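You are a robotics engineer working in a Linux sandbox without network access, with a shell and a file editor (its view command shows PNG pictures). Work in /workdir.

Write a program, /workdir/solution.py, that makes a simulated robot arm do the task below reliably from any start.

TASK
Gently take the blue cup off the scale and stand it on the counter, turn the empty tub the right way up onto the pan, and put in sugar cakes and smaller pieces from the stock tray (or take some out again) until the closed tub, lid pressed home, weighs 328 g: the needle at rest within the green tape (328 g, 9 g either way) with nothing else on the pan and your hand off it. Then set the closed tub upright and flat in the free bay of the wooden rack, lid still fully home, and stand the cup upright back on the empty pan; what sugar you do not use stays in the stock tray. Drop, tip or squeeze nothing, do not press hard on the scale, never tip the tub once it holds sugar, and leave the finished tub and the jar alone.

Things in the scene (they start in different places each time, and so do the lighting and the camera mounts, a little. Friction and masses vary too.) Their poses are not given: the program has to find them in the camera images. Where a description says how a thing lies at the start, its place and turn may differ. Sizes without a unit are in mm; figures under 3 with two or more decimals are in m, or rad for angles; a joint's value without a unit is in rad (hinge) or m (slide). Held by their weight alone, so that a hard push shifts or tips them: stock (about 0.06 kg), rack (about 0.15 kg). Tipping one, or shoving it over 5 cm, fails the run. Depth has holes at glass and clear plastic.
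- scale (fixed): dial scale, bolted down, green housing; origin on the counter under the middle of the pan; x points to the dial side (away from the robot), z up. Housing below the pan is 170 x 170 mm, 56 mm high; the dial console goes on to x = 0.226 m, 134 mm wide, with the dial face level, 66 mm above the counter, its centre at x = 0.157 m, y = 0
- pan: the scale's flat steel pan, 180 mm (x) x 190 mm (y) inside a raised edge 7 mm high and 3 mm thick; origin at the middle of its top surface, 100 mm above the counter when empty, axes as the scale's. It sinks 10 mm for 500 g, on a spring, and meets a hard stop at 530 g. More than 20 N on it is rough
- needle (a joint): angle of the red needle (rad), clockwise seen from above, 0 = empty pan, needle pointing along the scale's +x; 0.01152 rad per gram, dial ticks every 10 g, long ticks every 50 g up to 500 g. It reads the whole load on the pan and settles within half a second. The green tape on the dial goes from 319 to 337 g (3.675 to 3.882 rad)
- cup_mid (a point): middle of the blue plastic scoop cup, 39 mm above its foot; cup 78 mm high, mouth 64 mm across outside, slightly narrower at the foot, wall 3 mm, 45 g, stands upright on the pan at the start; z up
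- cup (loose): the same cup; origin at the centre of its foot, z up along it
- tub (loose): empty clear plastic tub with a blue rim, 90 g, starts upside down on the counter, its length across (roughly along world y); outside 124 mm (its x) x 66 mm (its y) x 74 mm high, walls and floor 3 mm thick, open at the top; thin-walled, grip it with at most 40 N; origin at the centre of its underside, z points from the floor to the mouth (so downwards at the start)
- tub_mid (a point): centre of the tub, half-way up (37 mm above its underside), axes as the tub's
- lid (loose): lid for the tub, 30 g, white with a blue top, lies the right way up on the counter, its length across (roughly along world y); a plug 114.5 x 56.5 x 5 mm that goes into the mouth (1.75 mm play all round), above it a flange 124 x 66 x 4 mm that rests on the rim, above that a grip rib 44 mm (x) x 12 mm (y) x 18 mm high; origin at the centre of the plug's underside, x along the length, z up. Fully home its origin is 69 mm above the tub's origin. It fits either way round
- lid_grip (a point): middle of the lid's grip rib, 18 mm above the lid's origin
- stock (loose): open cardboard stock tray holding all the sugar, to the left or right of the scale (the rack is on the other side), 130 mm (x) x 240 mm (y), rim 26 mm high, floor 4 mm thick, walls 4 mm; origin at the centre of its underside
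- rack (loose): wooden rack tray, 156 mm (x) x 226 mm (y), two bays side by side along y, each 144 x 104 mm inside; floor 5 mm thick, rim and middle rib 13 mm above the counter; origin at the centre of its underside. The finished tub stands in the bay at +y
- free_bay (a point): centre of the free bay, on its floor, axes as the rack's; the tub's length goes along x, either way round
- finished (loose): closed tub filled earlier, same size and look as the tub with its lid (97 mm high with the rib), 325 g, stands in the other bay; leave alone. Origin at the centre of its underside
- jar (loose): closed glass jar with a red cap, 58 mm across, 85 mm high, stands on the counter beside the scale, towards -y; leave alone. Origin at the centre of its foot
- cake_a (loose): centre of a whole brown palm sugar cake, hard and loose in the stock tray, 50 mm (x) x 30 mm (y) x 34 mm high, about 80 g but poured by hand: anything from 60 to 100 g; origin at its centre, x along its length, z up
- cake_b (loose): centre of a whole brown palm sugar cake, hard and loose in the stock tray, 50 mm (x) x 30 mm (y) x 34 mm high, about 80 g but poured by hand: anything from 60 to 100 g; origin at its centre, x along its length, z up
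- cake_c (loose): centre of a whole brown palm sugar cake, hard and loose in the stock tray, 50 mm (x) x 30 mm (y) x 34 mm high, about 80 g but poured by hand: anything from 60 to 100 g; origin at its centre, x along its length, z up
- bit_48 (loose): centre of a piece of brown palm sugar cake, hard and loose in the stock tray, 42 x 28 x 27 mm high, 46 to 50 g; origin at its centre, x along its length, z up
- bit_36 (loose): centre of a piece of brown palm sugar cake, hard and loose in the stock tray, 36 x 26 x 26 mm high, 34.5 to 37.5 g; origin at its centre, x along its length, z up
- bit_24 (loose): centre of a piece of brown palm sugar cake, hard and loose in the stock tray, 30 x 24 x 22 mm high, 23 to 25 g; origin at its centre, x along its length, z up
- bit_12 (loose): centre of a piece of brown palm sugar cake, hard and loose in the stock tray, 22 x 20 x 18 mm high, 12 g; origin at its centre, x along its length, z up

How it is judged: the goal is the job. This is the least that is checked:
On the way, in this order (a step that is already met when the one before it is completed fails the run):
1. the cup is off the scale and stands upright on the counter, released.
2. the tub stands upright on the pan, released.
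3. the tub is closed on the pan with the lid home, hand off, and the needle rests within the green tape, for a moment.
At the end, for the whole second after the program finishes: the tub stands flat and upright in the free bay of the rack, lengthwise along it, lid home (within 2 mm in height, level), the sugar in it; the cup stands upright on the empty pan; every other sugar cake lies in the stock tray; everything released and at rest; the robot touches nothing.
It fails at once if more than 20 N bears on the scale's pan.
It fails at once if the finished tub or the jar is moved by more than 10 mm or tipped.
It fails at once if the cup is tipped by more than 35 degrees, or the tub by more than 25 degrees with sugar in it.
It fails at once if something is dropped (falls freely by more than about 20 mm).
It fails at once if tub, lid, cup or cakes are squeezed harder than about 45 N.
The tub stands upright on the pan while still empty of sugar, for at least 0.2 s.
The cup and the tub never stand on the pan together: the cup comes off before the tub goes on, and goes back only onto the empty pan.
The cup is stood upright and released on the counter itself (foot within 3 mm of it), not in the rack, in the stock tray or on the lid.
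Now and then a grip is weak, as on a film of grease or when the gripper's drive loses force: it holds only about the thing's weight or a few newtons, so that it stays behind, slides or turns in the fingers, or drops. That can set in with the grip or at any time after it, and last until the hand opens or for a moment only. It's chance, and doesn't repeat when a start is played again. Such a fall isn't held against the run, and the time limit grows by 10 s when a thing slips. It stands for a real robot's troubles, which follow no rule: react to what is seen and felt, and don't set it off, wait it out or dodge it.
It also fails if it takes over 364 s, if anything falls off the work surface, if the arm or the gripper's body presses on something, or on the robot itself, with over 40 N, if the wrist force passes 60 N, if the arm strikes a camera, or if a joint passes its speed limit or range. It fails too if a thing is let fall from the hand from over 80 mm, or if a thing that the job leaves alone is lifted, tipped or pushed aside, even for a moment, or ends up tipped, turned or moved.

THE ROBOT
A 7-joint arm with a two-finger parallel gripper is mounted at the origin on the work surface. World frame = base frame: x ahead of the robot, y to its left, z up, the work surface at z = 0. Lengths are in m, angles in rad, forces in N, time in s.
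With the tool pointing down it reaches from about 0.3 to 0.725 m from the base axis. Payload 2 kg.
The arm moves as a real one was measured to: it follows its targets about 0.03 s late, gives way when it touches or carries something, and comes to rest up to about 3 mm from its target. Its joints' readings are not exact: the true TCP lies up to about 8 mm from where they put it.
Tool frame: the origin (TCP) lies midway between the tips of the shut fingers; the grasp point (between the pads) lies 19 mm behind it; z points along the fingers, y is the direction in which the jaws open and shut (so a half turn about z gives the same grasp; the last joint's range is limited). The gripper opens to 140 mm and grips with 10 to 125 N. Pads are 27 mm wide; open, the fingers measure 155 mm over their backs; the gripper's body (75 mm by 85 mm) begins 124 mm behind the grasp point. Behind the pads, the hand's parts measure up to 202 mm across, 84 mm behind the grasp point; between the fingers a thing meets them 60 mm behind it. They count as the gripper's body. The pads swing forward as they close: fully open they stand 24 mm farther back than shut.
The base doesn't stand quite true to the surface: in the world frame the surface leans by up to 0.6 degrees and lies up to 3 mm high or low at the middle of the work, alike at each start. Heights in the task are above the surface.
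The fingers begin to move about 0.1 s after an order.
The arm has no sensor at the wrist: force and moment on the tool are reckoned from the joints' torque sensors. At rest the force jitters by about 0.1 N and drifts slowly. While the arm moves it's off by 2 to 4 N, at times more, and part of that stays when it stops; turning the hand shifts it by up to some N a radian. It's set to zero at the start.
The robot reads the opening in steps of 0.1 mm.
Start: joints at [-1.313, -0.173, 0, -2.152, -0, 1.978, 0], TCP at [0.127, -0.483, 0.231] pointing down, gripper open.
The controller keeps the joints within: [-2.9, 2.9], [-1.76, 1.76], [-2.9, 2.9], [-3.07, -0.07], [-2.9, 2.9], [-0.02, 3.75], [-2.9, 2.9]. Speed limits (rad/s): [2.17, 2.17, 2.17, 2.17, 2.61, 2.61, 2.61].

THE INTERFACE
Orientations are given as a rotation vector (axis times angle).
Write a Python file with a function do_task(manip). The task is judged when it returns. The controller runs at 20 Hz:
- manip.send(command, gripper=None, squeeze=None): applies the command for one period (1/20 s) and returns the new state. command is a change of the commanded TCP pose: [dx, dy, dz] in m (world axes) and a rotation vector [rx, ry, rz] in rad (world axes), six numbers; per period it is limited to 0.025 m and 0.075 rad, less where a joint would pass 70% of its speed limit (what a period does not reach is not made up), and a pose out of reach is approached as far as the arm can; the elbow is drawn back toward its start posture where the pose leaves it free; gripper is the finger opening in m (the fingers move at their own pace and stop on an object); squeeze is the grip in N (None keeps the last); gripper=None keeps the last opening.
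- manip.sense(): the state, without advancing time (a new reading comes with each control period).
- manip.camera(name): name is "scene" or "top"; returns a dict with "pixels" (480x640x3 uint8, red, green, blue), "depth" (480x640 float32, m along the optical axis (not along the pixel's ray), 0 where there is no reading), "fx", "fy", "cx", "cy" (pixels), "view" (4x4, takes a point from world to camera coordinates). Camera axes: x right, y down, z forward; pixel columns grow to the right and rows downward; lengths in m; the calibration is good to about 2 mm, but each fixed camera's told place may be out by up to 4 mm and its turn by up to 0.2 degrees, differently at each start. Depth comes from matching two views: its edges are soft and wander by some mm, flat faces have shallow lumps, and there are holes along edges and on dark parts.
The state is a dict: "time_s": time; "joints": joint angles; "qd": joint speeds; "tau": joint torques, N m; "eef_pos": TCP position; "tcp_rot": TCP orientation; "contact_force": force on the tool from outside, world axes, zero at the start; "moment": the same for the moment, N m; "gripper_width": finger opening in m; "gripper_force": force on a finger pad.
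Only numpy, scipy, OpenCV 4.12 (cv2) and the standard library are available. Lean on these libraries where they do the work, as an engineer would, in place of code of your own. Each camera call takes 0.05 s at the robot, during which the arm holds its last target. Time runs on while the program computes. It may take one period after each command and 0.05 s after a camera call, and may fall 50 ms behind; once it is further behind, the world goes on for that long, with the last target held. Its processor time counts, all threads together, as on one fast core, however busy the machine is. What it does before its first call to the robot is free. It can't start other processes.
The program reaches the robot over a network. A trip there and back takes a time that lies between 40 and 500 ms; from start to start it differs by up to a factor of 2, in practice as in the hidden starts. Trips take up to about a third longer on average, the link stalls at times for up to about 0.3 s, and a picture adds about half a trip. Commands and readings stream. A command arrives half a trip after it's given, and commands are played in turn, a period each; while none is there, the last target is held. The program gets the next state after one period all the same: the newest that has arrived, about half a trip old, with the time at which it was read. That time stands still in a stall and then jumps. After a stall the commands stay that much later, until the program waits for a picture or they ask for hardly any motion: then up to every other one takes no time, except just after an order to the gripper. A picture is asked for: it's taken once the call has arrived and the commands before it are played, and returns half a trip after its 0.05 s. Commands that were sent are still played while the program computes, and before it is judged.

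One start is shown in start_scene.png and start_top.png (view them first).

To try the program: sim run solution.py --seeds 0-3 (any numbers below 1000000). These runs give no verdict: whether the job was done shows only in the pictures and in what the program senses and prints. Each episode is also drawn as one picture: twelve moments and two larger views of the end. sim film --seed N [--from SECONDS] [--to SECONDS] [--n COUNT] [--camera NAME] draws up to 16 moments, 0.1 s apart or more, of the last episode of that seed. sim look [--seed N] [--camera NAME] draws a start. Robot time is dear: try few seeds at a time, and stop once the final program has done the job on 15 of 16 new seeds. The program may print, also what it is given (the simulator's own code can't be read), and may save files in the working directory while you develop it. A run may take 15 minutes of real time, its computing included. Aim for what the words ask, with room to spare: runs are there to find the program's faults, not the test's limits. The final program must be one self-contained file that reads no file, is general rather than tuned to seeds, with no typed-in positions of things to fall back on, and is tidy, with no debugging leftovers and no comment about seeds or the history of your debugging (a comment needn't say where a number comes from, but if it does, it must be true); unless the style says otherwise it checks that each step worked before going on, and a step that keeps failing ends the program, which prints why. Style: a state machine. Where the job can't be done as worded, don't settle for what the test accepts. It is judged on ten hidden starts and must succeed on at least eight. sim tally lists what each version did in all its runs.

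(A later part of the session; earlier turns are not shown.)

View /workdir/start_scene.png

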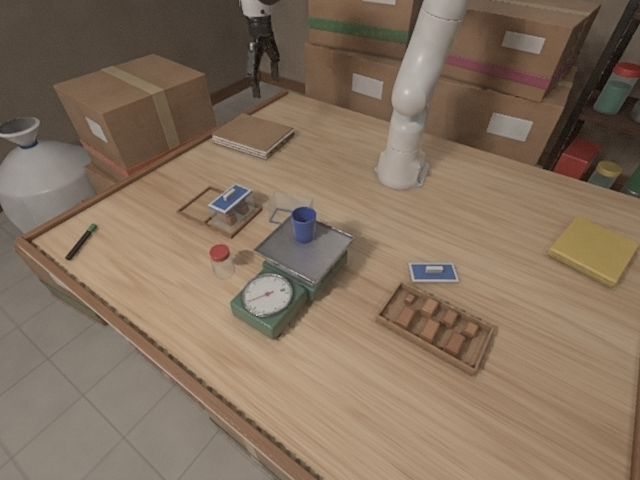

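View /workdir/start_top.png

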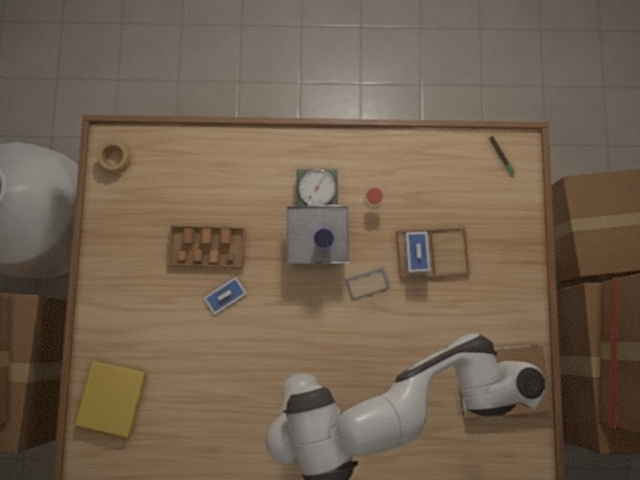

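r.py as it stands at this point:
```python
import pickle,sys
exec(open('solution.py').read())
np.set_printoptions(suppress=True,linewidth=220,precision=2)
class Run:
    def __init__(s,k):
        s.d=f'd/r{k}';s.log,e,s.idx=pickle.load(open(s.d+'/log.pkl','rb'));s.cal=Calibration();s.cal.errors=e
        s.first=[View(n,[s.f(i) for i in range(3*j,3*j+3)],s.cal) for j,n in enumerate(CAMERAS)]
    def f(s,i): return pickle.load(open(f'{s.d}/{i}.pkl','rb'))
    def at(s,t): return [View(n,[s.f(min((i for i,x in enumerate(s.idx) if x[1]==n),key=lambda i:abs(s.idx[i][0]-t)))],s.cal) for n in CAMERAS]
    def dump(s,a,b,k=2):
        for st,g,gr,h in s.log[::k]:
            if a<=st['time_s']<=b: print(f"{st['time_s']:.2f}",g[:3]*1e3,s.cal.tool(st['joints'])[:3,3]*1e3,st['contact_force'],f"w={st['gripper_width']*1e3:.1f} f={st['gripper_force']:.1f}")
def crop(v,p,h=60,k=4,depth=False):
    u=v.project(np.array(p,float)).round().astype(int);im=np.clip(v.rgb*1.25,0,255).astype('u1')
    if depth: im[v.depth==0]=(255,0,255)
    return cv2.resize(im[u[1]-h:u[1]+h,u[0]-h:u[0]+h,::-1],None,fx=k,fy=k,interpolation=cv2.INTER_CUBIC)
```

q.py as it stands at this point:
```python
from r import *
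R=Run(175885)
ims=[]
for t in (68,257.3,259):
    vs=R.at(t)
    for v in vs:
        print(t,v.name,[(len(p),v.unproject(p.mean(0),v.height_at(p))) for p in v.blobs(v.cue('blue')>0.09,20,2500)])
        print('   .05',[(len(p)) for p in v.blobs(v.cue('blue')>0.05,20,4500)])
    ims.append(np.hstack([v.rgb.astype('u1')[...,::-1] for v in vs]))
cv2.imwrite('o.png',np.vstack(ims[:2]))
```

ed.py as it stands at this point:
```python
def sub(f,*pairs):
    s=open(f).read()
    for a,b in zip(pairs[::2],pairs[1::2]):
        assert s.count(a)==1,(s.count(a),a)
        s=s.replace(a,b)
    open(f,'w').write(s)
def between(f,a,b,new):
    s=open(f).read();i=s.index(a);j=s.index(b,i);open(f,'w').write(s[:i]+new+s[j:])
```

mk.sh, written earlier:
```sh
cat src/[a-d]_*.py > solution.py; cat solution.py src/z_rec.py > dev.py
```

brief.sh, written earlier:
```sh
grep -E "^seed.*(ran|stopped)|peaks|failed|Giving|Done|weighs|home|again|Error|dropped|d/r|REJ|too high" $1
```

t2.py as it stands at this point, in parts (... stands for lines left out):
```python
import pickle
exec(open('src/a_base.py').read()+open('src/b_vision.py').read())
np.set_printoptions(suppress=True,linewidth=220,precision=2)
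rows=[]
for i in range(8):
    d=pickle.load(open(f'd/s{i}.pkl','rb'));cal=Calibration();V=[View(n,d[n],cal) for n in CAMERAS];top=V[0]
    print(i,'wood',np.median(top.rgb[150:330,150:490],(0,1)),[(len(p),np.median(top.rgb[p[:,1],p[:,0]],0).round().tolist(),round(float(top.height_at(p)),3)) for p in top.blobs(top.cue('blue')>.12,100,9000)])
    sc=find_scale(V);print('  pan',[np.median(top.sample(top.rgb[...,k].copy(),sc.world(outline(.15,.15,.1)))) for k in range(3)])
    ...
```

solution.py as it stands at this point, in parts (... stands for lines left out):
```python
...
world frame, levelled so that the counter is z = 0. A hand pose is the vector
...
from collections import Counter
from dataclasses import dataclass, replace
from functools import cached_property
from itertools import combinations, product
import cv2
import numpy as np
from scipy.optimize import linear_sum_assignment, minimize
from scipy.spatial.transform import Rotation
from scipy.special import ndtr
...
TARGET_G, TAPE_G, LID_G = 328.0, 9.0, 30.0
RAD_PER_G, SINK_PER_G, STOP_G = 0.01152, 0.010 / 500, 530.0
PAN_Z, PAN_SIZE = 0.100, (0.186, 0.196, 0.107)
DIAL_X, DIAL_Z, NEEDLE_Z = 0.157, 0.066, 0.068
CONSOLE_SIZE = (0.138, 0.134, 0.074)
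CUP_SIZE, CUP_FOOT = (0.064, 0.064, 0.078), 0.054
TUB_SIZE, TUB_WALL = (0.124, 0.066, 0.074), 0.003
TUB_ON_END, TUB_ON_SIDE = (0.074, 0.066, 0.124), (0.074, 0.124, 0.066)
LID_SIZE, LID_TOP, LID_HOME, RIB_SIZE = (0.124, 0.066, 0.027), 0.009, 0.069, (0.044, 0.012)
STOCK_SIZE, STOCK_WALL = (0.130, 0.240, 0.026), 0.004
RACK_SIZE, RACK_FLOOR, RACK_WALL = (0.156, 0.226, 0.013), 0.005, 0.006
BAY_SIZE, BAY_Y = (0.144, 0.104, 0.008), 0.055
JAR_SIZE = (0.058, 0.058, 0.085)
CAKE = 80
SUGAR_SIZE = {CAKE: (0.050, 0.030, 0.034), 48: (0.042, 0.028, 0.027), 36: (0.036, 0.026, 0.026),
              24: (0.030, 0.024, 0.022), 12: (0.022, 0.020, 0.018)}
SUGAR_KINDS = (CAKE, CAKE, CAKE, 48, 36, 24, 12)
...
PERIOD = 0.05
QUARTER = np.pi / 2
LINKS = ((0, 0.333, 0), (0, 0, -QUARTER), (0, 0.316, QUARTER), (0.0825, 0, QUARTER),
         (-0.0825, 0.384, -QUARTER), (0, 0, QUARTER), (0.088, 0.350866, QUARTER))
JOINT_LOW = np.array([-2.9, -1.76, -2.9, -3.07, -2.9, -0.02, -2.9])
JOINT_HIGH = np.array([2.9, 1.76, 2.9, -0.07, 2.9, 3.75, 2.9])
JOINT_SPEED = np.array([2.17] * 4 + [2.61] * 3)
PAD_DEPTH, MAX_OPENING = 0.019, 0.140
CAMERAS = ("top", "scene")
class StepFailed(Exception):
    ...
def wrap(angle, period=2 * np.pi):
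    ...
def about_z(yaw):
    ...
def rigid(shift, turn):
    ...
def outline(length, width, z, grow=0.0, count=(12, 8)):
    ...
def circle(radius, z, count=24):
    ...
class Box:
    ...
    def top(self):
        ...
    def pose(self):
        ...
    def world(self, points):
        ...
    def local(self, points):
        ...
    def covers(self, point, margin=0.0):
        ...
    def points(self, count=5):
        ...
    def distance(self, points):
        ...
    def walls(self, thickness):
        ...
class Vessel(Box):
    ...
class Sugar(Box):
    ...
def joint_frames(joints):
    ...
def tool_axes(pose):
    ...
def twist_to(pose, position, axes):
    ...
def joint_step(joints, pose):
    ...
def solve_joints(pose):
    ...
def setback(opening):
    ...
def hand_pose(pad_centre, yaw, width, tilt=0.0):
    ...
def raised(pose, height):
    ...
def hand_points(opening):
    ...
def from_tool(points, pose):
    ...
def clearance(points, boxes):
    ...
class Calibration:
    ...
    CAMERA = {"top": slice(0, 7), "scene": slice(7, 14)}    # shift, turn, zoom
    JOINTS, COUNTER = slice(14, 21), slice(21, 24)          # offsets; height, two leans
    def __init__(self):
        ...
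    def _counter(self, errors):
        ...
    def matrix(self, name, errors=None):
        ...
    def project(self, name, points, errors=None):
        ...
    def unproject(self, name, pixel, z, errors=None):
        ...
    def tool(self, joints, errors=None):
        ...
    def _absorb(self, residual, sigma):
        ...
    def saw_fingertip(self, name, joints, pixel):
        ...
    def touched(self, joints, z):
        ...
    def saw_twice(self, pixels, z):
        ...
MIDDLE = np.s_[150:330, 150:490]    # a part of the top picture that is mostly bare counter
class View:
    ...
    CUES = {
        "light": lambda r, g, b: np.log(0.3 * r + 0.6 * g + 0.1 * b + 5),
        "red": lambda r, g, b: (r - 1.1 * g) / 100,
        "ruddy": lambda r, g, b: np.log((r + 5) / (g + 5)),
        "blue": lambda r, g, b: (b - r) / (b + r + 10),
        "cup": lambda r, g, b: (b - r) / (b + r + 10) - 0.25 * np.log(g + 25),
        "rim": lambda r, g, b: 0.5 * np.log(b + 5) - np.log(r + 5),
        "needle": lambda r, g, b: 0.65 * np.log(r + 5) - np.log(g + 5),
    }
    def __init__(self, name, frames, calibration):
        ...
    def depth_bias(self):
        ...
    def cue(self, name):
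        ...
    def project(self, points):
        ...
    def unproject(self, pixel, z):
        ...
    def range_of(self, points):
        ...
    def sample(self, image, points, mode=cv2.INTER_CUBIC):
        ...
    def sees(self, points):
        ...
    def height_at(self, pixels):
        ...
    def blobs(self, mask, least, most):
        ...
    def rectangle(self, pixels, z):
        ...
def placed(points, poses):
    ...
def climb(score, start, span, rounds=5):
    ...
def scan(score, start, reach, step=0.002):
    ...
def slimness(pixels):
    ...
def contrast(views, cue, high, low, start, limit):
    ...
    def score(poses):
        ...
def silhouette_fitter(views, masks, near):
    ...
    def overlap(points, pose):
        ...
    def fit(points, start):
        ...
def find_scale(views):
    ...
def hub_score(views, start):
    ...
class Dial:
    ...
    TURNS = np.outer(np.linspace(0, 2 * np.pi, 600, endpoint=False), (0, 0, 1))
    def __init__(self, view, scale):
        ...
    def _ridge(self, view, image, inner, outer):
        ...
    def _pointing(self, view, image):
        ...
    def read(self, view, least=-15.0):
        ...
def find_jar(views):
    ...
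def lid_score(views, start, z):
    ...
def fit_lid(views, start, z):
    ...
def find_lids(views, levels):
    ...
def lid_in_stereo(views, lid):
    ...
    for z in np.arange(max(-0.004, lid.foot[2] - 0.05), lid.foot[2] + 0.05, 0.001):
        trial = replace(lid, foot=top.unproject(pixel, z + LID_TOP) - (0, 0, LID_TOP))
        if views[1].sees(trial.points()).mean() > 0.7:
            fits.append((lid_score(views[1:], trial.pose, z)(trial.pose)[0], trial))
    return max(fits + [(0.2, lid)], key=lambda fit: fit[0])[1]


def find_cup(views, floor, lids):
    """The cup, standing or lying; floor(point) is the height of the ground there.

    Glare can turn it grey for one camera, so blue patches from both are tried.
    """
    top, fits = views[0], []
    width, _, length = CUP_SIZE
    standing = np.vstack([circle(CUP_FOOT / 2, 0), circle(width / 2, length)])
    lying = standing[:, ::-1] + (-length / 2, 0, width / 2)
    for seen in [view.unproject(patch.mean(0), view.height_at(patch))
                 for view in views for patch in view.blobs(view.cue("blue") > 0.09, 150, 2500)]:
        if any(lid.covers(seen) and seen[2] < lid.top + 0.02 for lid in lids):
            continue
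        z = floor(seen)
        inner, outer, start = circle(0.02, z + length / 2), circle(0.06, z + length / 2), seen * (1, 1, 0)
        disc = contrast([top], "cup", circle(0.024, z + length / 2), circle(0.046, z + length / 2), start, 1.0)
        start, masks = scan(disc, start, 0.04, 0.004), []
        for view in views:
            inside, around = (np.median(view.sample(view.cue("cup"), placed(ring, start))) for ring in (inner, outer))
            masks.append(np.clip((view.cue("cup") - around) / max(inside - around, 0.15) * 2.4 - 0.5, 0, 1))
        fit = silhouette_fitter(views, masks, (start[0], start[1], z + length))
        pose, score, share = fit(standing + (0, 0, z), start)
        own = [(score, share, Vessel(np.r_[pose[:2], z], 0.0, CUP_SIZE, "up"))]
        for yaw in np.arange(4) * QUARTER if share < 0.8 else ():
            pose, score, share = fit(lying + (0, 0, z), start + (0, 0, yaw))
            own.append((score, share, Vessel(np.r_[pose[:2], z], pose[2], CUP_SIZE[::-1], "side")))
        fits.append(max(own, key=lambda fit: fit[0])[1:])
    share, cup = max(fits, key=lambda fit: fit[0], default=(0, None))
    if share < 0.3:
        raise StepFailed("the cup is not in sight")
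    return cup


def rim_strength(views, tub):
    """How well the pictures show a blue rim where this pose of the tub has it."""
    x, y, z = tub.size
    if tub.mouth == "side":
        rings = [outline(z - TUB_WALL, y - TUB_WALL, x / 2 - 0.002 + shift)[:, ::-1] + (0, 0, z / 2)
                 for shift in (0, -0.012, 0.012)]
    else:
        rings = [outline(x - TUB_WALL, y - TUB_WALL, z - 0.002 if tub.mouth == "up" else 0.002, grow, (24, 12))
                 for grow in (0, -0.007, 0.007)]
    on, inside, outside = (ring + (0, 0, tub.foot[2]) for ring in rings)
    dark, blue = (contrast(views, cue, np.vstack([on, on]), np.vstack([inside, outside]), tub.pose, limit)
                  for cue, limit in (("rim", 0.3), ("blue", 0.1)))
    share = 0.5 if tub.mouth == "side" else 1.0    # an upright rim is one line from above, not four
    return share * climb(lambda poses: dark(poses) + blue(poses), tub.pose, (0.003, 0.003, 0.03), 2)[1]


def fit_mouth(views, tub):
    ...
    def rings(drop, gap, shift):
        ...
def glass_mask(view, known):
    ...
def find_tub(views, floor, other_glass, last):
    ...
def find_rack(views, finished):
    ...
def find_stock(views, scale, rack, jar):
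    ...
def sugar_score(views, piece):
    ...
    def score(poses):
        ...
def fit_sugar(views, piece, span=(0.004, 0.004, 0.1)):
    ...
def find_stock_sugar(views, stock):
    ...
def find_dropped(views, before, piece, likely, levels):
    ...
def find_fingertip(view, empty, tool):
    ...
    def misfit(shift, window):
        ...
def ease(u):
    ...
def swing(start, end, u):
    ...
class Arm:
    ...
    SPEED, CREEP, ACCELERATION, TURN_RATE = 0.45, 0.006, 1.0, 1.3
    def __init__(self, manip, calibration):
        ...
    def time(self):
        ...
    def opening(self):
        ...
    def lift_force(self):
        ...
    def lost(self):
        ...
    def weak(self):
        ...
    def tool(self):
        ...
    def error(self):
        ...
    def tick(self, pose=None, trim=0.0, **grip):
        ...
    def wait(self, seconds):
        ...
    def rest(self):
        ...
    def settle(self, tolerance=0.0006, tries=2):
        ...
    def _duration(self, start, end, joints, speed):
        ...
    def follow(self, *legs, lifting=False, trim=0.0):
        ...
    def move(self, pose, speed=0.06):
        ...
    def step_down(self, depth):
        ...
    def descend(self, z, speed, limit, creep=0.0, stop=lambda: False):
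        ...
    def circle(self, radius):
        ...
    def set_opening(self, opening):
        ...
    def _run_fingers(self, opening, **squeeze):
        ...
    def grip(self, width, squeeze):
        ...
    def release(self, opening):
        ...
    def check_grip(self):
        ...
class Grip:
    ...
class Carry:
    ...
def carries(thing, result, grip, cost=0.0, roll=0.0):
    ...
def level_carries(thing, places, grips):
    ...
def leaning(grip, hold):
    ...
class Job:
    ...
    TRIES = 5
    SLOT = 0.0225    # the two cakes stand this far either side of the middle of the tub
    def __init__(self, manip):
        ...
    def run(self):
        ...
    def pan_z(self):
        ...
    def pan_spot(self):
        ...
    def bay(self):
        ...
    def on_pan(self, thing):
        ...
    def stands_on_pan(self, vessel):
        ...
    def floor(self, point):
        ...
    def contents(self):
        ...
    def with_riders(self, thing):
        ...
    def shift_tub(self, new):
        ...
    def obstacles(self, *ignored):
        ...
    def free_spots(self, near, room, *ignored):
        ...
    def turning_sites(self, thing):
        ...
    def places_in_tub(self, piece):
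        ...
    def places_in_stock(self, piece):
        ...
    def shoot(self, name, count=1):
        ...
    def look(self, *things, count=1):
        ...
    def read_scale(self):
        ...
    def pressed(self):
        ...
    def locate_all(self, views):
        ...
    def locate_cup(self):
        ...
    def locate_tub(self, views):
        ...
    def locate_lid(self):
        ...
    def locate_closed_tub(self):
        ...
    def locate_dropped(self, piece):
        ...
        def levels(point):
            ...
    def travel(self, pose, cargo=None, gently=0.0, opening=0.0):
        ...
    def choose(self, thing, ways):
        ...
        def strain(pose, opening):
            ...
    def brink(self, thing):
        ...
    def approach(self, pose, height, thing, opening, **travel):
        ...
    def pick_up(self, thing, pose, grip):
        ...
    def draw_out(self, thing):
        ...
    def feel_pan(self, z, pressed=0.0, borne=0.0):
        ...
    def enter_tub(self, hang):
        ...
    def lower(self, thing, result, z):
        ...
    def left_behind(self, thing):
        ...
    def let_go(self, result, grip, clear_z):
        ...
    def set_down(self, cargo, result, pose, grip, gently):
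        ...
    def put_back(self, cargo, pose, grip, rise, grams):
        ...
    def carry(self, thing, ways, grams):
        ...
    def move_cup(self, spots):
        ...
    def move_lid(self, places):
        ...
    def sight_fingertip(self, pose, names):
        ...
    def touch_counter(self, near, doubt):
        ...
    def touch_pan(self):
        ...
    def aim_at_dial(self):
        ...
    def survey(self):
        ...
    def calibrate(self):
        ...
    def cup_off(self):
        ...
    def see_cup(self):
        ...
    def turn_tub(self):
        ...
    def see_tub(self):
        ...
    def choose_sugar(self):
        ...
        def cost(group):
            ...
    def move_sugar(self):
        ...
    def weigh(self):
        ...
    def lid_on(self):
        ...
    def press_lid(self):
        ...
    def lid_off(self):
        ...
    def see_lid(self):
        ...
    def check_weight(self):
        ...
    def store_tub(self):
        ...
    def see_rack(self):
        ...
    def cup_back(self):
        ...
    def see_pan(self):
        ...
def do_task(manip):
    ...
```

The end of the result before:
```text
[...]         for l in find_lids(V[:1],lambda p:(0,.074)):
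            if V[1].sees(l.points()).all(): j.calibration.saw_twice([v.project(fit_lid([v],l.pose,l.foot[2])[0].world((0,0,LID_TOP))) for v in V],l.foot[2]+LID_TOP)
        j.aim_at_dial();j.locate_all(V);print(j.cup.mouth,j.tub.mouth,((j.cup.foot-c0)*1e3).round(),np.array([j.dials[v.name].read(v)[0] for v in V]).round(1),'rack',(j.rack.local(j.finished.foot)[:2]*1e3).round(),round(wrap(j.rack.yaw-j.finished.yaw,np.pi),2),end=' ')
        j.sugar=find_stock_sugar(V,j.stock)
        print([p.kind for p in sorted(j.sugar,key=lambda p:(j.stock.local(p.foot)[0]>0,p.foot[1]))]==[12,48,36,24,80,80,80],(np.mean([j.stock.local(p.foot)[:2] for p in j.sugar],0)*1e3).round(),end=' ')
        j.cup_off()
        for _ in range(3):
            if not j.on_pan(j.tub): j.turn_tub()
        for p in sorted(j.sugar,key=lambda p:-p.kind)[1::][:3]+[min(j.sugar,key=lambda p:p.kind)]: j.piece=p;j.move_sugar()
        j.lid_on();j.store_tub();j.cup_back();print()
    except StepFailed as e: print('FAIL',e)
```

```bash
cd /workdir && cat > q.py <<'E'
from r import *
import glob,inspect
src=open('solution.py').read()
a=src.index('def find_cup');b=src.index('def rim_strength')
exec(src[a:b].replace('def find_cup(views, floor, lids)','def fc(views,floor,lids,thr,n)').replace('> 0.09, 150','> thr, n').replace('    share, cup = max(fits','    return sorted(fits,key=lambda f:-f[0])\n    share, cup = max(fits'))
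for d in sorted(glob.glob('d/r*')):
    try: R=Run(d[3:]); sc=find_scale(R.first)
    except Exception as e: print(d,'skip'); continue
    floor=lambda p: 0.099 if sc.covers(p) else 0
    ts=[t for t,n in R.idx if n=='top' and t>55]
    if not ts: continue
    for t in {ts[0],ts[-2],ts[-1]}:
        vs=R.at(t); lids=find_lids(vs[:1],lambda p:(floor(p),floor(p)+.07))
        print(d,round(t),end=' ')
        for thr,n in((.09,150),(.03,100),(-.04,150)):
            f=fc(vs,floor,lids,thr,n)
            if not f: print('| none',end=' ');continue
            o=[x[0] for x in f if np.linalg.norm(x[1].foot-f[0][1].foot)>.02]
            print('|',len(f),f"{f[0][0]:.2f}",(f[0][1].foot[:2]*1e3).round(),f[0][1].mouth,'other %.2f'%max(o) if o else '',end=' ')
        print()
E
python3 q.py
```

```text
d/r101157 67 | 2 0.75 [361.  60.] up  | 2 0.76 [361.  59.] up  | 4 0.76 [361.  59.] up other 0.58 
d/r101157 139 | 2 0.70 [360.  59.] up  | 4 0.71 [360.  59.] up other -0.61 | 2 0.69 [360.  59.] up  
d/r101157 152 | 2 0.68 [360.  60.] up  | 4 0.66 [360.  60.] up other -0.59 | 2 0.66 [360.  60.] up  
d/r102077 291 | 2 0.74 [535. 118.] up  | 2 0.74 [536. 118.] up  | 1 -0.08 [231. 211.] side  
d/r102077 68 | 2 0.80 [ 359. -101.] up  | 2 0.80 [ 359. -100.] up  | 3 0.80 [ 359. -101.] up other 0.05 
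d/r102077 270 | 2 0.77 [ 360. -100.] up  | 2 0.77 [ 360. -100.] up  | 4 0.77 [ 360. -100.] up other -0.18 
d/r114375 65 | 2 0.73 [363. -98.] up  | 2 0.73 [363. -98.] up  | 2 0.73 [363. -98.] up  
d/r114375 283 | 2 0.70 [487.  80.] up  | 2 0.70 [488.  81.] up  | 2 -0.14 [201. 149.] side  
d/r114375 267 | 2 0.75 [364. -98.] up  | 2 0.74 [364. -98.] up  | 4 0.74 [364. -98.] up other -0.28 
d/r130857 369 | 2 0.69 [556.  75.] up  | 2 0.68 [556.  75.] up  | none 
d/r130857 350 | 1 0.78 [ 419. -101.] up  | 2 0.79 [ 419. -101.] up  | 2 0.79 [ 419. -101.] up  
d/r130857 63 | 1 0.78 [ 419. -101.] up  | 2 0.78 [ 419. -101.] up  | 1 0.78 [ 418. -102.] up  
d/r17092 248 | 1 0.68 [362. -38.] up  | 2 0.68 [362. -39.] up  | 4 0.68 [362. -38.] up other 0.52 
d/r17092 264 | 1 0.69 [361. -38.] up  | 2 0.69 [362. -38.] up  | 3 0.69 [361. -39.] up other 0.51 
d/r17092 68 | 1 0.73 [364. -39.] up  | 2 0.73 [364. -38.] up  | 3 0.72 [364. -39.] up other 0.57 
d/r175885 259 | 1 0.81 [361. 302.] up  | 2 0.81 [360. 302.] up  | 2 0.81 [361. 303.] up  
d/r175885 68 | 1 0.80 [361. 302.] up  | 2 0.80 [361. 301.] up  | 2 0.80 [361. 301.] up  
d/r175885 278 | 3 0.78 [556. 107.] up  | 2 0.77 [556. 107.] up  | 1 -0.13 [310. 219.] side  
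d/r224162 272 | 2 0.72 [523.  59.] up  | 2 0.72 [523.  60.] up  | 3 -0.10 [288. 246.] side other -0.28 
d/r224162 251 | 2 0.69 [299. 319.] up  | 2 0.69 [299. 319.] up  | 5 0.69 [299. 319.] up other 0.15 
d/r224162 70 | 2 0.70 [299. 319.] up  | 2 0.70 [299. 319.] up  | 3 0.70 [299. 319.] up other 0.00 
d/r226561 280 | 2 0.68 [ 515. -112.] up  | 2 0.68 [ 515. -112.] up  | 1 0.23 [ 462. -443.] side  
d/r226561 66 | 2 0.70 [ 261. -365.] up  | 2 0.69 [ 260. -365.] up  | 2 0.69 [ 260. -365.] up  
d/r226561 261 | 2 0.69 [ 260. -366.] up  | 2 0.69 [ 261. -365.] up  | 3 0.70 [ 261. -365.] up other 0.22 
d/r234353 56 | 2 0.78 [414. 421.] side  | 1 0.77 [414. 421.] side  | 2 13.64 [  290. -1015.] up other 0.77 
d/r234353 57 | 2 0.78 [414. 421.] side  | 1 0.78 [415. 421.] side  | 2 0.90 [-33.  64.] up other 0.78 
d/r234353 58 | 2 0.77 [414. 421.] side  | 1 0.77 [414. 421.] side  | 2 13.79 [  272. -1015.] up other 0.77 
d/r23764 266 | 2 0.76 [520.  31.] up  | 2 0.77 [520.  31.] up  | 3 -0.22 [159. 174.] side other -0.29 
d/r23764 68 | 2 0.74 [298. 400.] up  | 2 0.75 [298. 400.] up  | 2 0.76 [299. 399.] up  
d/r23764 246 | 2 0.74 [298. 400.] up  | 2 0.74 [298. 400.] up  | 2 0.75 [299. 400.] up  
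d/r274341 225 | 2 0.83 [359. 280.] up  | 2 0.82 [359. 280.] up  | 6 0.83 [359. 280.] up other 0.62 
d/r274341 226 | 2 0.83 [359. 280.] up  | 2 0.83 [359. 280.] up  | 6 0.92 [558. 478.] side other 0.83 
d/r274341 71 | 1 0.82 [359. 280.] up  | 2 0.82 [360. 280.] up  | 4 0.82 [359. 280.] up other 0.67 
d/r34558 66 | 2 0.76 [377.  80.] up  | 3 0.76 [377.  80.] up other -0.15 | 3 0.74 [377.  80.] up other -0.32 
d/r34558 87 | 2 0.76 [377.  80.] up  | 3 0.76 [377.  79.] up other -0.36 | 2 0.75 [377.  79.] up  
d/r371574 66 | 1 0.81 [363. 120.] up  | 2 0.81 [363. 121.] up  | 2 0.81 [363. 120.] up  
d/r371574 252 | 1 0.73 [499. -27.] up  | 2 0.73 [500. -27.] up  | none 
d/r371574 234 | 1 0.78 [363. 121.] up  | 2 0.79 [362. 120.] up  | 2 0.78 [363. 120.] up  
d/r37671 257 | 2 0.67 [319. 280.] up  | 2 0.68 [320. 280.] up  | 4 0.68 [711.  36.] side other 0.67 
d/r37671 275 | 2 0.74 [527. -21.] up  | 2 0.74 [526. -21.] up  | 4 0.95 [527. -20.] up other 0.64 
d/r37671 63 | 2 0.66 [320. 280.] up  | 2 0.66 [320. 280.] up  | 4 0.67 [319. 280.] up other 0.67 
d/r40366 81 | 2 0.69 [343.  99.] up  | 2 0.69 [342.  99.] up  | 2 0.70 [343.  99.] up  
d/r40366 61 | 2 0.68 [342.  99.] up  | 2 0.69 [342. 100.] up  | 1 0.68 [342.  99.] up  
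d/r48867 66 | 2 0.70 [ 281. -359.] up  | 2 0.70 [ 282. -359.] up  | 2 0.71 [ 282. -359.] up  
d/r48867 284 | 2 0.69 [514. -78.] up  | 2 0.70 [514. -78.] up  | none 
d/r48867 266 | 2 0.68 [ 281. -359.] up  | 2 0.69 [ 281. -360.] up  | 2 0.69 [ 282. -359.] up  
d/r5280 211 | 2 0.74 [ 299. -280.] up  | 2 0.74 [ 299. -280.] up  | 4 0.94 [585. -24.] up other 0.73 
d/r5280 60 | 2 0.74 [ 299. -280.] up  | 2 0.74 [ 299. -280.] up  | 4 0.95 [558. -30.] up other 0.75 
d/r5280 229 | 2 0.72 [527.  -7.] up  | 2 0.72 [527.  -7.] up  | none 
d/r57143 66 | 2 0.74 [ 341. -280.] up  | 2 0.74 [ 341. -280.] up  | 5 0.87 [541. -27.] up other 0.74 
d/r57143 220 | 2 0.73 [ 341. -280.] up  | 2 0.73 [ 341. -280.] up  | 3 0.73 [ 341. -280.] up other 0.09 
d/r57143 237 | 1 0.81 [554.  25.] up  | 2 0.80 [554.  25.] up  | 1 -0.18 [320. 170.] side  
d/r58961 268 | 2 0.72 [564. 105.] up  | 2 0.72 [564. 105.] up  | none 
d/r58961 69 | 2 0.69 [400. -80.] up  | 2 0.70 [400. -80.] up  | 2 0.70 [399. -80.] up  
d/r58961 247 | 2 0.72 [400. -79.] up  | 2 0.71 [400. -80.] up  | 2 0.72 [399. -80.] up  
d/r65209 67 | 2 0.67 [ 280. -302.] up  | 2 0.70 [ 280. -302.] up  | 2 0.68 [ 280. -302.] up  
d/r65209 276 | 2 0.68 [ 280. -302.] up  | 2 0.68 [ 280. -302.] up  | 2 0.67 [ 280. -302.] up  
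d/r65209 295 | 2 0.70 [584. -36.] up  | 2 0.70 [584. -37.] up  | 1 1.00 [  9. -38.] up  
d/r66086 241 | 2 0.76 [ 510. -100.] up  | 3 0.80 [ 514. -123.] side other 0.76 | 1 0.12 [ 256. -299.] side  
d/r66086 219 | 2 0.54 [ 361. -141.] up  | 3 0.55 [ 361. -141.] up other 0.47 | 2 0.54 [ 361. -141.] up other 0.19 
d/r66086 67 | 2 0.54 [ 363. -141.] up  | 3 0.63 [ 361. -142.] up other -0.31 | 2 0.58 [ 314. -271.] side other 0.54 
d/r69313 67 | 1 0.77 [ 339. -401.] up  | 2 0.76 [ 339. -401.] up  | 4 0.77 [ 339. -401.] up other 0.55 
d/r69313 252 | 1 0.81 [555.  40.] up  | 1 0.82 [555.  40.] up  | 2 1.00 [555.  41.] up  
d/r69313 231 | 1 0.76 [ 339. -401.] up  | 2 0.77 [ 339. -401.] up  | 4 0.76 [ 339. -401.] up other 0.52 
d/r70814 65 | 2 0.78 [ 259. -342.] up  | 2 0.78 [ 259. -342.] up  | 2 0.78 [ 259. -342.] up  
d/r70814 277 | 2 0.79 [510. -33.] up  | 2 0.79 [510. -33.] up  | 1 0.11 [ 281. -255.] side  
d/r70814 257 | 2 0.78 [ 259. -342.] up  | 2 0.78 [ 259. -342.] up  | 4 0.78 [ 259. -342.] up other -0.29
```

```bash
cd /workdir && python3 - <<'E'
from ed import *
f='src/b_vision.py'
s=open(f).read()
if 'least=0.09' not in s:
    s=s.replace("def find_cup(views, floor, lids):","def find_cup(views, floor, lids, blueness=(0.09, 0.03)):")
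    s=s.replace("so blue patches from both are tried.\n","so blue patches from both are tried.\n    Shade dulls it, so fainter patches are tried if the clear ones do not fit.\n")
    s=s.replace('view.cue("blue") > 0.09, 150, 2500)]:','view.cue("blue") > blueness[0], 130, 2500)]:')
    s=s.replace('''    if share < 0.3:
        raise StepFailed("the cup is not in sight")
    return cup
''','''    if share >= 0.3:
        return cup
    if len(blueness) == 1:
        raise StepFailed("the cup is not in sight")
    return find_cup(views, floor, lids, blueness[1:])
''')
    open(f,'w').write(s)
E
sh mk.sh; grep -n "def find_cup" -A36 solution.py; cat > q.py <<'E'
from r import *
R=Run(175885);sc=find_scale(R.first);floor=lambda p: 0.099 if sc.covers(p) else 0
for t in (68,257.3,259,278):
    vs=R.at(t);c=find_cup(vs,floor,find_lids(vs[:1],lambda p:(floor(p),floor(p)+.07)));print(t,c.foot*1e3,c.mouth)
E
python3 q.py; python3 t4.py | grep -cE "True.*\]$"
```

```text
559:def find_cup(views, floor, lids, blueness=(0.09, 0.03)):
560-    """The cup, standing or lying; floor(point) is the height of the ground there.
561-
562-    Glare can turn it grey for one camera, so blue patches from both are tried.
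563-    Shade dulls it, so fainter patches are tried if the clear ones do not fit.
564-    """
565-    top, fits = views[0], []
566-    width, _, length = CUP_SIZE
567-    standing = np.vstack([circle(CUP_FOOT / 2, 0), circle(width / 2, length)])
568-    lying = standing[:, ::-1] + (-length / 2, 0, width / 2)
569-    for seen in [view.unproject(patch.mean(0), view.height_at(patch))
570-                 for view in views for patch in view.blobs(view.cue("blue") > blueness[0], 130, 2500)]:
571-        if any(lid.covers(seen) and seen[2] < lid.top + 0.02 for lid in lids):
572-            continue
573-        z = floor(seen)
574-        inner, outer, start = circle(0.02, z + length / 2), circle(0.06, z + length / 2), seen * (1, 1, 0)
575-        disc = contrast([top], "cup", circle(0.024, z + length / 2), circle(0.046, z + length / 2), start, 1.0)
576-        start, masks = scan(disc, start, 0.04, 0.004), []
577-        for view in views:
578-            inside, around = (np.median(view.sample(view.cue("cup"), placed(ring, start))) for ring in (inner, outer))
579-            masks.append(np.clip((view.cue("cup") - around) / max(inside - around, 0.15) * 2.4 - 0.5, 0, 1))
580-        fit = silhouette_fitter(views, masks, (start[0], start[1], z + length))
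581-        pose, score, share = fit(standing + (0, 0, z), start)
582-        own = [(score, share, Vessel(np.r_[pose[:2], z], 0.0, CUP_SIZE, "up"))]
583-        for yaw in np.arange(4) * QUARTER if share < 0.8 else ():
584-            pose, score, share = fit(lying + (0, 0, z), start + (0, 0, yaw))
585-            own.append((score, share, Vessel(np.r_[pose[:2], z], pose[2], CUP_SIZE[::-1], "side")))
586-        fits.append(max(own, key=lambda fit: fit[0])[1:])
587-    share, cup = max(fits, key=lambda fit: fit[0], default=(0, None))
588-    if share >= 0.3:
589-        return cup
590-    if len(blueness) == 1:
591-        raise StepFailed("the cup is not in sight")
592-    return find_cup(views, floor, lids, blueness[1:])
593-
594-
595-def rim_strength(views, tub):
68 [360.95 302.11   0.  ] up
257.3 [361.76 302.02   0.  ] up
259 [361.19 302.34   0.  ] up
278 [556.35 106.79  99.  ] up
48
```

```bash
cd /workdir && sed -i 's/blueness\[0\], 130, 2500/blueness[0], 150, 2500/' src/b_vision.py && sh mk.sh && python3 q.py && sim run solution.py --seeds 208-215 > f3.txt; sh brief.sh f3.txt; grep drawn f3.txt; sim tally | tail -1
```

```text
68 [360.95 302.11   0.  ] up
257.3 [361.76 302.02   0.  ] up
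259 [361.19 302.34   0.  ] up
278 [556.35 106.79  99.  ] up
seed 208: ran (282.15 s, 1.45 s of it while the program computed)
  peaks (forces smoothed over 0.04 s; joint_speed as a share of its limit): {'wrist_N': 10.93, 'joint_speed': 0.61}
     81.4 s  turn_tub failed: the grip went weak
             the open tub weighs 91.1 g
             the open tub weighs 161.8 g
             the open tub weighs 221.4 g
             the open tub weighs 269.1 g
             the open tub weighs 292.7 g
             the lid is -0.0 mm from home
             the closed tub weighs 323.0 g
    Done.
seed 209: ran (253.56 s, 1.55 s of it while the program computed)
  peaks (forces smoothed over 0.04 s; joint_speed as a share of its limit): {'wrist_N': 8.77, 'joint_speed': 0.58}
             the open tub weighs 89.8 g
             the open tub weighs 152.6 g
             the open tub weighs 237.5 g
             the open tub weighs 288.2 g
             the open tub weighs 300.0 g
             the lid is +0.0 mm from home
             the closed tub weighs 331.0 g
    Done.
seed 210: ran (257.66 s, 1.49 s of it while the program computed)
  peaks (forces smoothed over 0.04 s; joint_speed as a share of its limit): {'wrist_N': 12.72, 'joint_speed': 0.58}
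             the open tub weighs 89.3 g
             the open tub weighs 162.8 g
             the open tub weighs 261.9 g
             the open tub weighs 299.1 g
             the lid is -0.0 mm from home
             the closed tub weighs 329.1 g
    Done.
seed 211: ran (223.54 s, 1.57 s of it while the program computed)
  peaks (forces smoothed over 0.04 s; joint_speed as a share of its limit): {'wrist_N': 9.41, 'joint_speed': 0.65}
             the open tub weighs 90.7 g
             the open tub weighs 182.4 g
             the open tub weighs 270.2 g
             the open tub weighs 294.7 g
             the lid is -0.1 mm from home
             the closed tub weighs 326.1 g
    Done.
seed 212: ran (266.77 s, 1.14 s of it while the program computed)
  peaks (forces smoothed over 0.04 s; joint_speed as a share of its limit): {'wrist_N': 9.82, 'joint_speed': 0.55}
             the open tub weighs 89.9 g
             the open tub weighs 151.6 g
             the open tub weighs 215.5 g
             the open tub weighs 265.4 g
             the open tub weighs 302.4 g
             the lid is +0.2 mm from home
             the closed tub weighs 332.0 g
    Done.
seed 213: ran (247.2 s, 1.28 s of it while the program computed)
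  peaks (forces smoothed over 0.04 s; joint_speed as a share of its limit): {'wrist_N': 14.76, 'joint_speed': 0.7}
             the open tub weighs 90.1 g
             the open tub weighs 168.6 g
             the open tub weighs 249.9 g
             the open tub weighs 299.7 g
             the lid is -0.3 mm from home
             the closed tub weighs 329.9 g
    Done.
seed 214: ran (240.88 s, 1.42 s of it while the program computed)
  peaks (forces smoothed over 0.04 s; joint_speed as a share of its limit): {'wrist_N': 9.61, 'joint_speed': 0.53}
             the open tub weighs 91.4 g
             the open tub weighs 188.6 g
             the open tub weighs 280.7 g
             the open tub weighs 292.8 g
             the lid is -0.4 mm from home
             the closed tub weighs 323.4 g
    Done.
seed 215: ran (262.0 s, 1.6 s of it while the program computed)
  peaks (forces smoothed over 0.04 s; joint_speed as a share of its limit): {'wrist_N': 11.33, 'joint_speed': 0.54}
             the open tub weighs 91.1 g
             the open tub weighs 167.7 g
             the open tub weighs 255.5 g
             the open tub weighs 303.2 g
             the lid is -0.1 mm from home
             the closed tub weighs 332.6 g
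    209.1 s  store_tub failed: the grip went weak
             the lid is -0.1 mm from home
             the closed tub weighs 332.6 g
    Done.
seed 208 drawn, picture: /workdir/pics/film_110_208.png
seed 209 drawn, picture: /workdir/pics/film_110_209.png
seed 210 drawn, picture: /workdir/pics/film_110_210.png
seed 211 drawn, picture: /workdir/pics/film_110_211.png
seed 212 drawn, picture: /workdir/pics/film_110_212.png
seed 213 drawn, picture: /workdir/pics/film_110_213.png
seed 214 drawn, picture: /workdir/pics/film_110_214.png
seed 215 drawn, picture: /workdir/pics/film_110_215.png
version 16, solution.py as it stands: 8 runs, on seeds 208-215; peak wrist force 15 N, highest fall 5 mm, largest shift of a thing to be left alone 0 mm
```

```bash
cd /workdir && sim run solution.py --seeds 216-223 > f4.txt; sh brief.sh f4.txt; grep drawn f4.txt; sim tally | tail -1
```

```text
seed 216: ran (262.19 s, 1.49 s of it while the program computed)
  peaks (forces smoothed over 0.04 s; joint_speed as a share of its limit): {'wrist_N': 7.98, 'joint_speed': 0.54}
             the open tub weighs 89.9 g
             the open tub weighs 162.4 g
             the open tub weighs 245.1 g
             the open tub weighs 294.0 g
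             the lid is +0.1 mm from home
             the closed tub weighs 325.4 g
    Done.
seed 217: ran (295.85 s, 1.4 s of it while the program computed)
  peaks (forces smoothed over 0.04 s; joint_speed as a share of its limit): {'wrist_N': 11.58, 'joint_speed': 0.54}
    107.9 s  turn_tub failed: the grip went weak
             the open tub weighs 91.6 g
             the open tub weighs 162.2 g
             the open tub weighs 226.6 g
             the open tub weighs 272.8 g
    209.4 s  the grip is weak; gripping again
             the open tub weighs 296.5 g
             the lid is +0.0 mm from home
             the closed tub weighs 327.2 g
    Done.
seed 218: ran (232.32 s, 1.52 s of it while the program computed)
  peaks (forces smoothed over 0.04 s; joint_speed as a share of its limit): {'wrist_N': 8.66, 'joint_speed': 0.57}
             the open tub weighs 91.0 g
             the open tub weighs 177.4 g
             the open tub weighs 246.6 g
             the open tub weighs 293.2 g
             the lid is -0.1 mm from home
             the closed tub weighs 323.6 g
    Done.
seed 219: ran (253.37 s, 1.32 s of it while the program computed)
  peaks (forces smoothed over 0.04 s; joint_speed as a share of its limit): {'wrist_N': 10.4, 'joint_speed': 0.53}
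             the open tub weighs 89.5 g
             the open tub weighs 169.3 g
             the open tub weighs 239.0 g
             the open tub weighs 286.1 g
             the open tub weighs 298.0 g
             the lid is -0.1 mm from home
             the closed tub weighs 328.7 g
    Done.
seed 220: ran (266.14 s, 1.66 s of it while the program computed)
  peaks (forces smoothed over 0.04 s; joint_speed as a share of its limit): {'wrist_N': 10.66, 'joint_speed': 0.54}
             the open tub weighs 89.5 g
             the open tub weighs 174.7 g
             the open tub weighs 263.3 g
             the open tub weighs 300.4 g
             the lid is -0.2 mm from home
             the closed tub weighs 330.0 g
    250.8 s  the grip is weak; gripping again
    Done.
seed 221: ran (264.77 s, 1.47 s of it while the program computed)
  peaks (forces smoothed over 0.04 s; joint_speed as a share of its limit): {'wrist_N': 8.95, 'joint_speed': 0.57}
             the open tub weighs 89.4 g
             the open tub weighs 151.2 g
    147.9 s  the grip is weak; gripping again
    152.9 s  move_sugar failed: the grip went weak
             the open tub weighs 151.2 g
             the open tub weighs 244.2 g
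             the open tub weighs 294.1 g
             the lid is +0.1 mm from home
             the closed tub weighs 324.5 g
    228.2 s  the grip is weak; gripping again
    Done.
seed 222: ran (250.27 s, 1.22 s of it while the program computed)
  peaks (forces smoothed over 0.04 s; joint_speed as a share of its limit): {'wrist_N': 9.58, 'joint_speed': 0.54}
             the open tub weighs 90.6 g
             the open tub weighs 176.4 g
             the open tub weighs 259.7 g
             the open tub weighs 296.9 g
             the lid is -0.2 mm from home
             the closed tub weighs 327.5 g
    Done.
seed 223: ran (262.42 s, 1.7 s of it while the program computed)
  peaks (forces smoothed over 0.04 s; joint_speed as a share of its limit): {'wrist_N': 9.39, 'joint_speed': 0.73}
             the open tub weighs 90.4 g
             the open tub weighs 163.0 g
             the open tub weighs 231.0 g
             the open tub weighs 279.0 g
             the open tub weighs 303.0 g
             the lid is -0.0 mm from home
             the closed tub weighs 332.7 g
    Done.
seed 216 drawn, picture: /workdir/pics/film_118_216.png
seed 217 drawn, picture: /workdir/pics/film_118_217.png
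seed 218 drawn, picture: /workdir/pics/film_118_218.png
seed 219 drawn, picture: /workdir/pics/film_118_219.png
seed 220 drawn, picture: /workdir/pics/film_118_220.png
seed 221 drawn, picture: /workdir/pics/film_118_221.png
seed 222 drawn, picture: /workdir/pics/film_118_222.png
seed 223 drawn, picture: /workdir/pics/film_118_223.png
version 16, solution.py as it stands: 16 runs, on seeds 208-223; peak wrist force 15 N, highest fall 5 mm, largest shift of a thing to be left alone 0 mm
```

```bash
cd /workdir && python3 - <<'E'
import cv2,glob,numpy as np
for k,rng in enumerate((range(208,216),range(216,224))):
    t=[]
    for s in rng:
        im=cv2.imread(sorted(glob.glob(f'pics/film_*_{s}.png'))[-1])
        a=cv2.resize(im[790:990,90:510],(546,260));b=cv2.resize(im[820:1120,740:1200],(399,260))
        x=np.hstack([a,b]);cv2.putText(x,str(s),(5,22),0,.7,(0,255,255),2);t.append(x)
    cv2.imwrite(f'e{k}.png',np.vstack([np.hstack(t[i:i+2]) for i in range(0,8,2)]))
E
grep -niE "seed|debug|pickle|open\(" solution.py; grep -E "^(import|from)" solution.py; awk 'length>120' solution.py
```

View /workdir/e0.png

View /workdir/e1.png

```text
from collections import Counter
from dataclasses import dataclass, replace
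from functools import cached_property
from itertools import combinations, product
import cv2
import numpy as np
from scipy.optimize import linear_sum_assignment, minimize
from scipy.spatial.transform import Rotation
from scipy.special import ndtr
```

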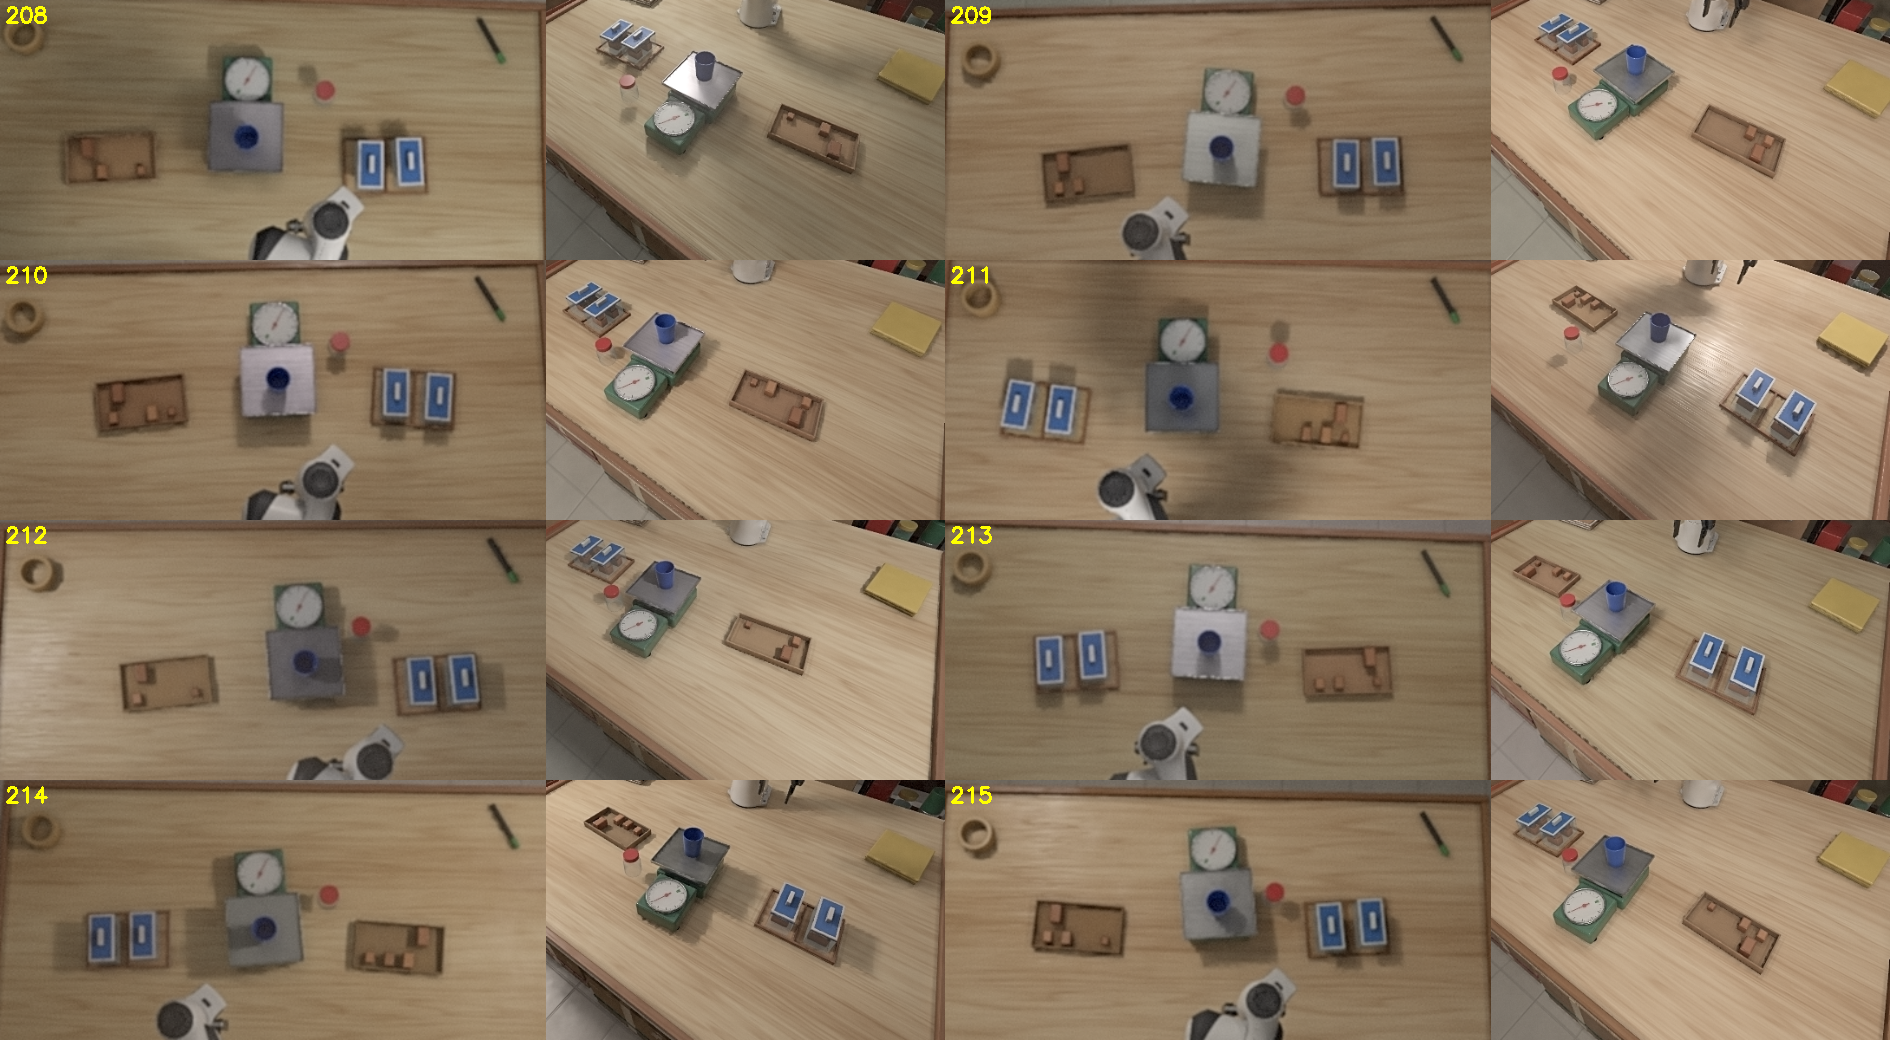

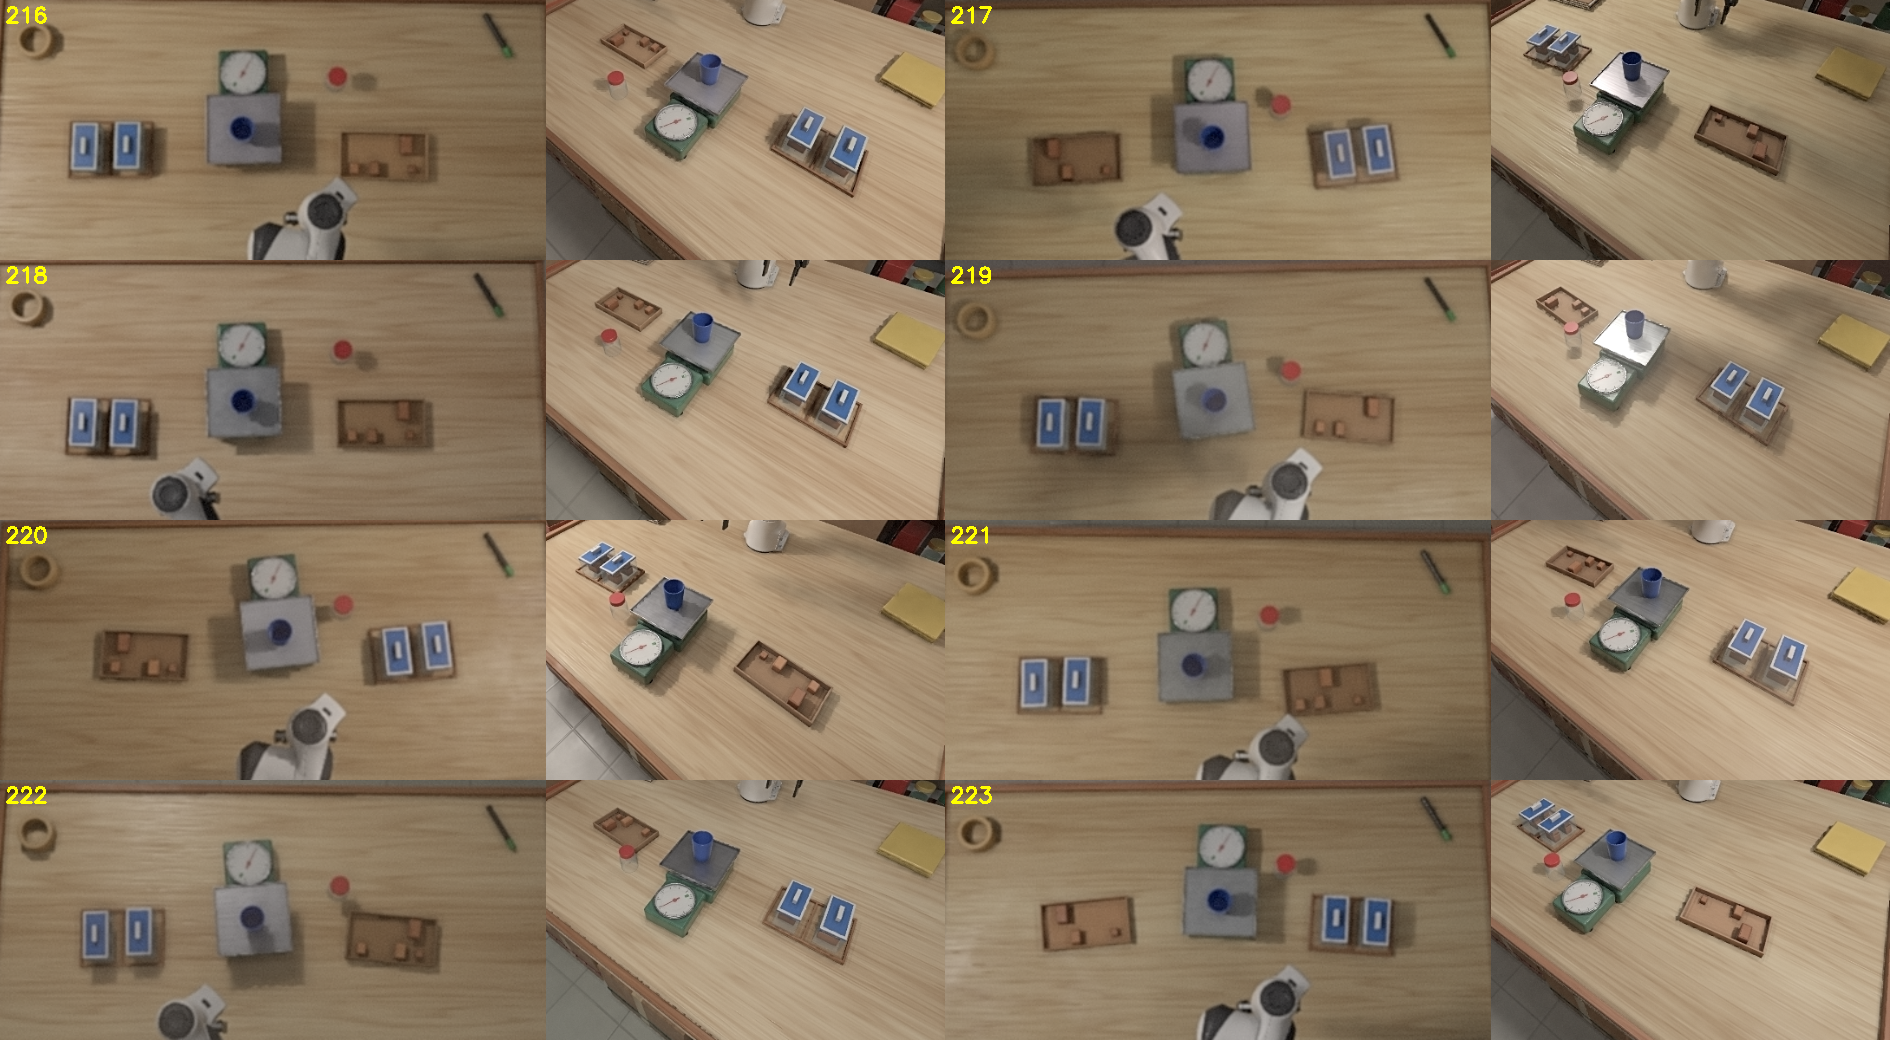

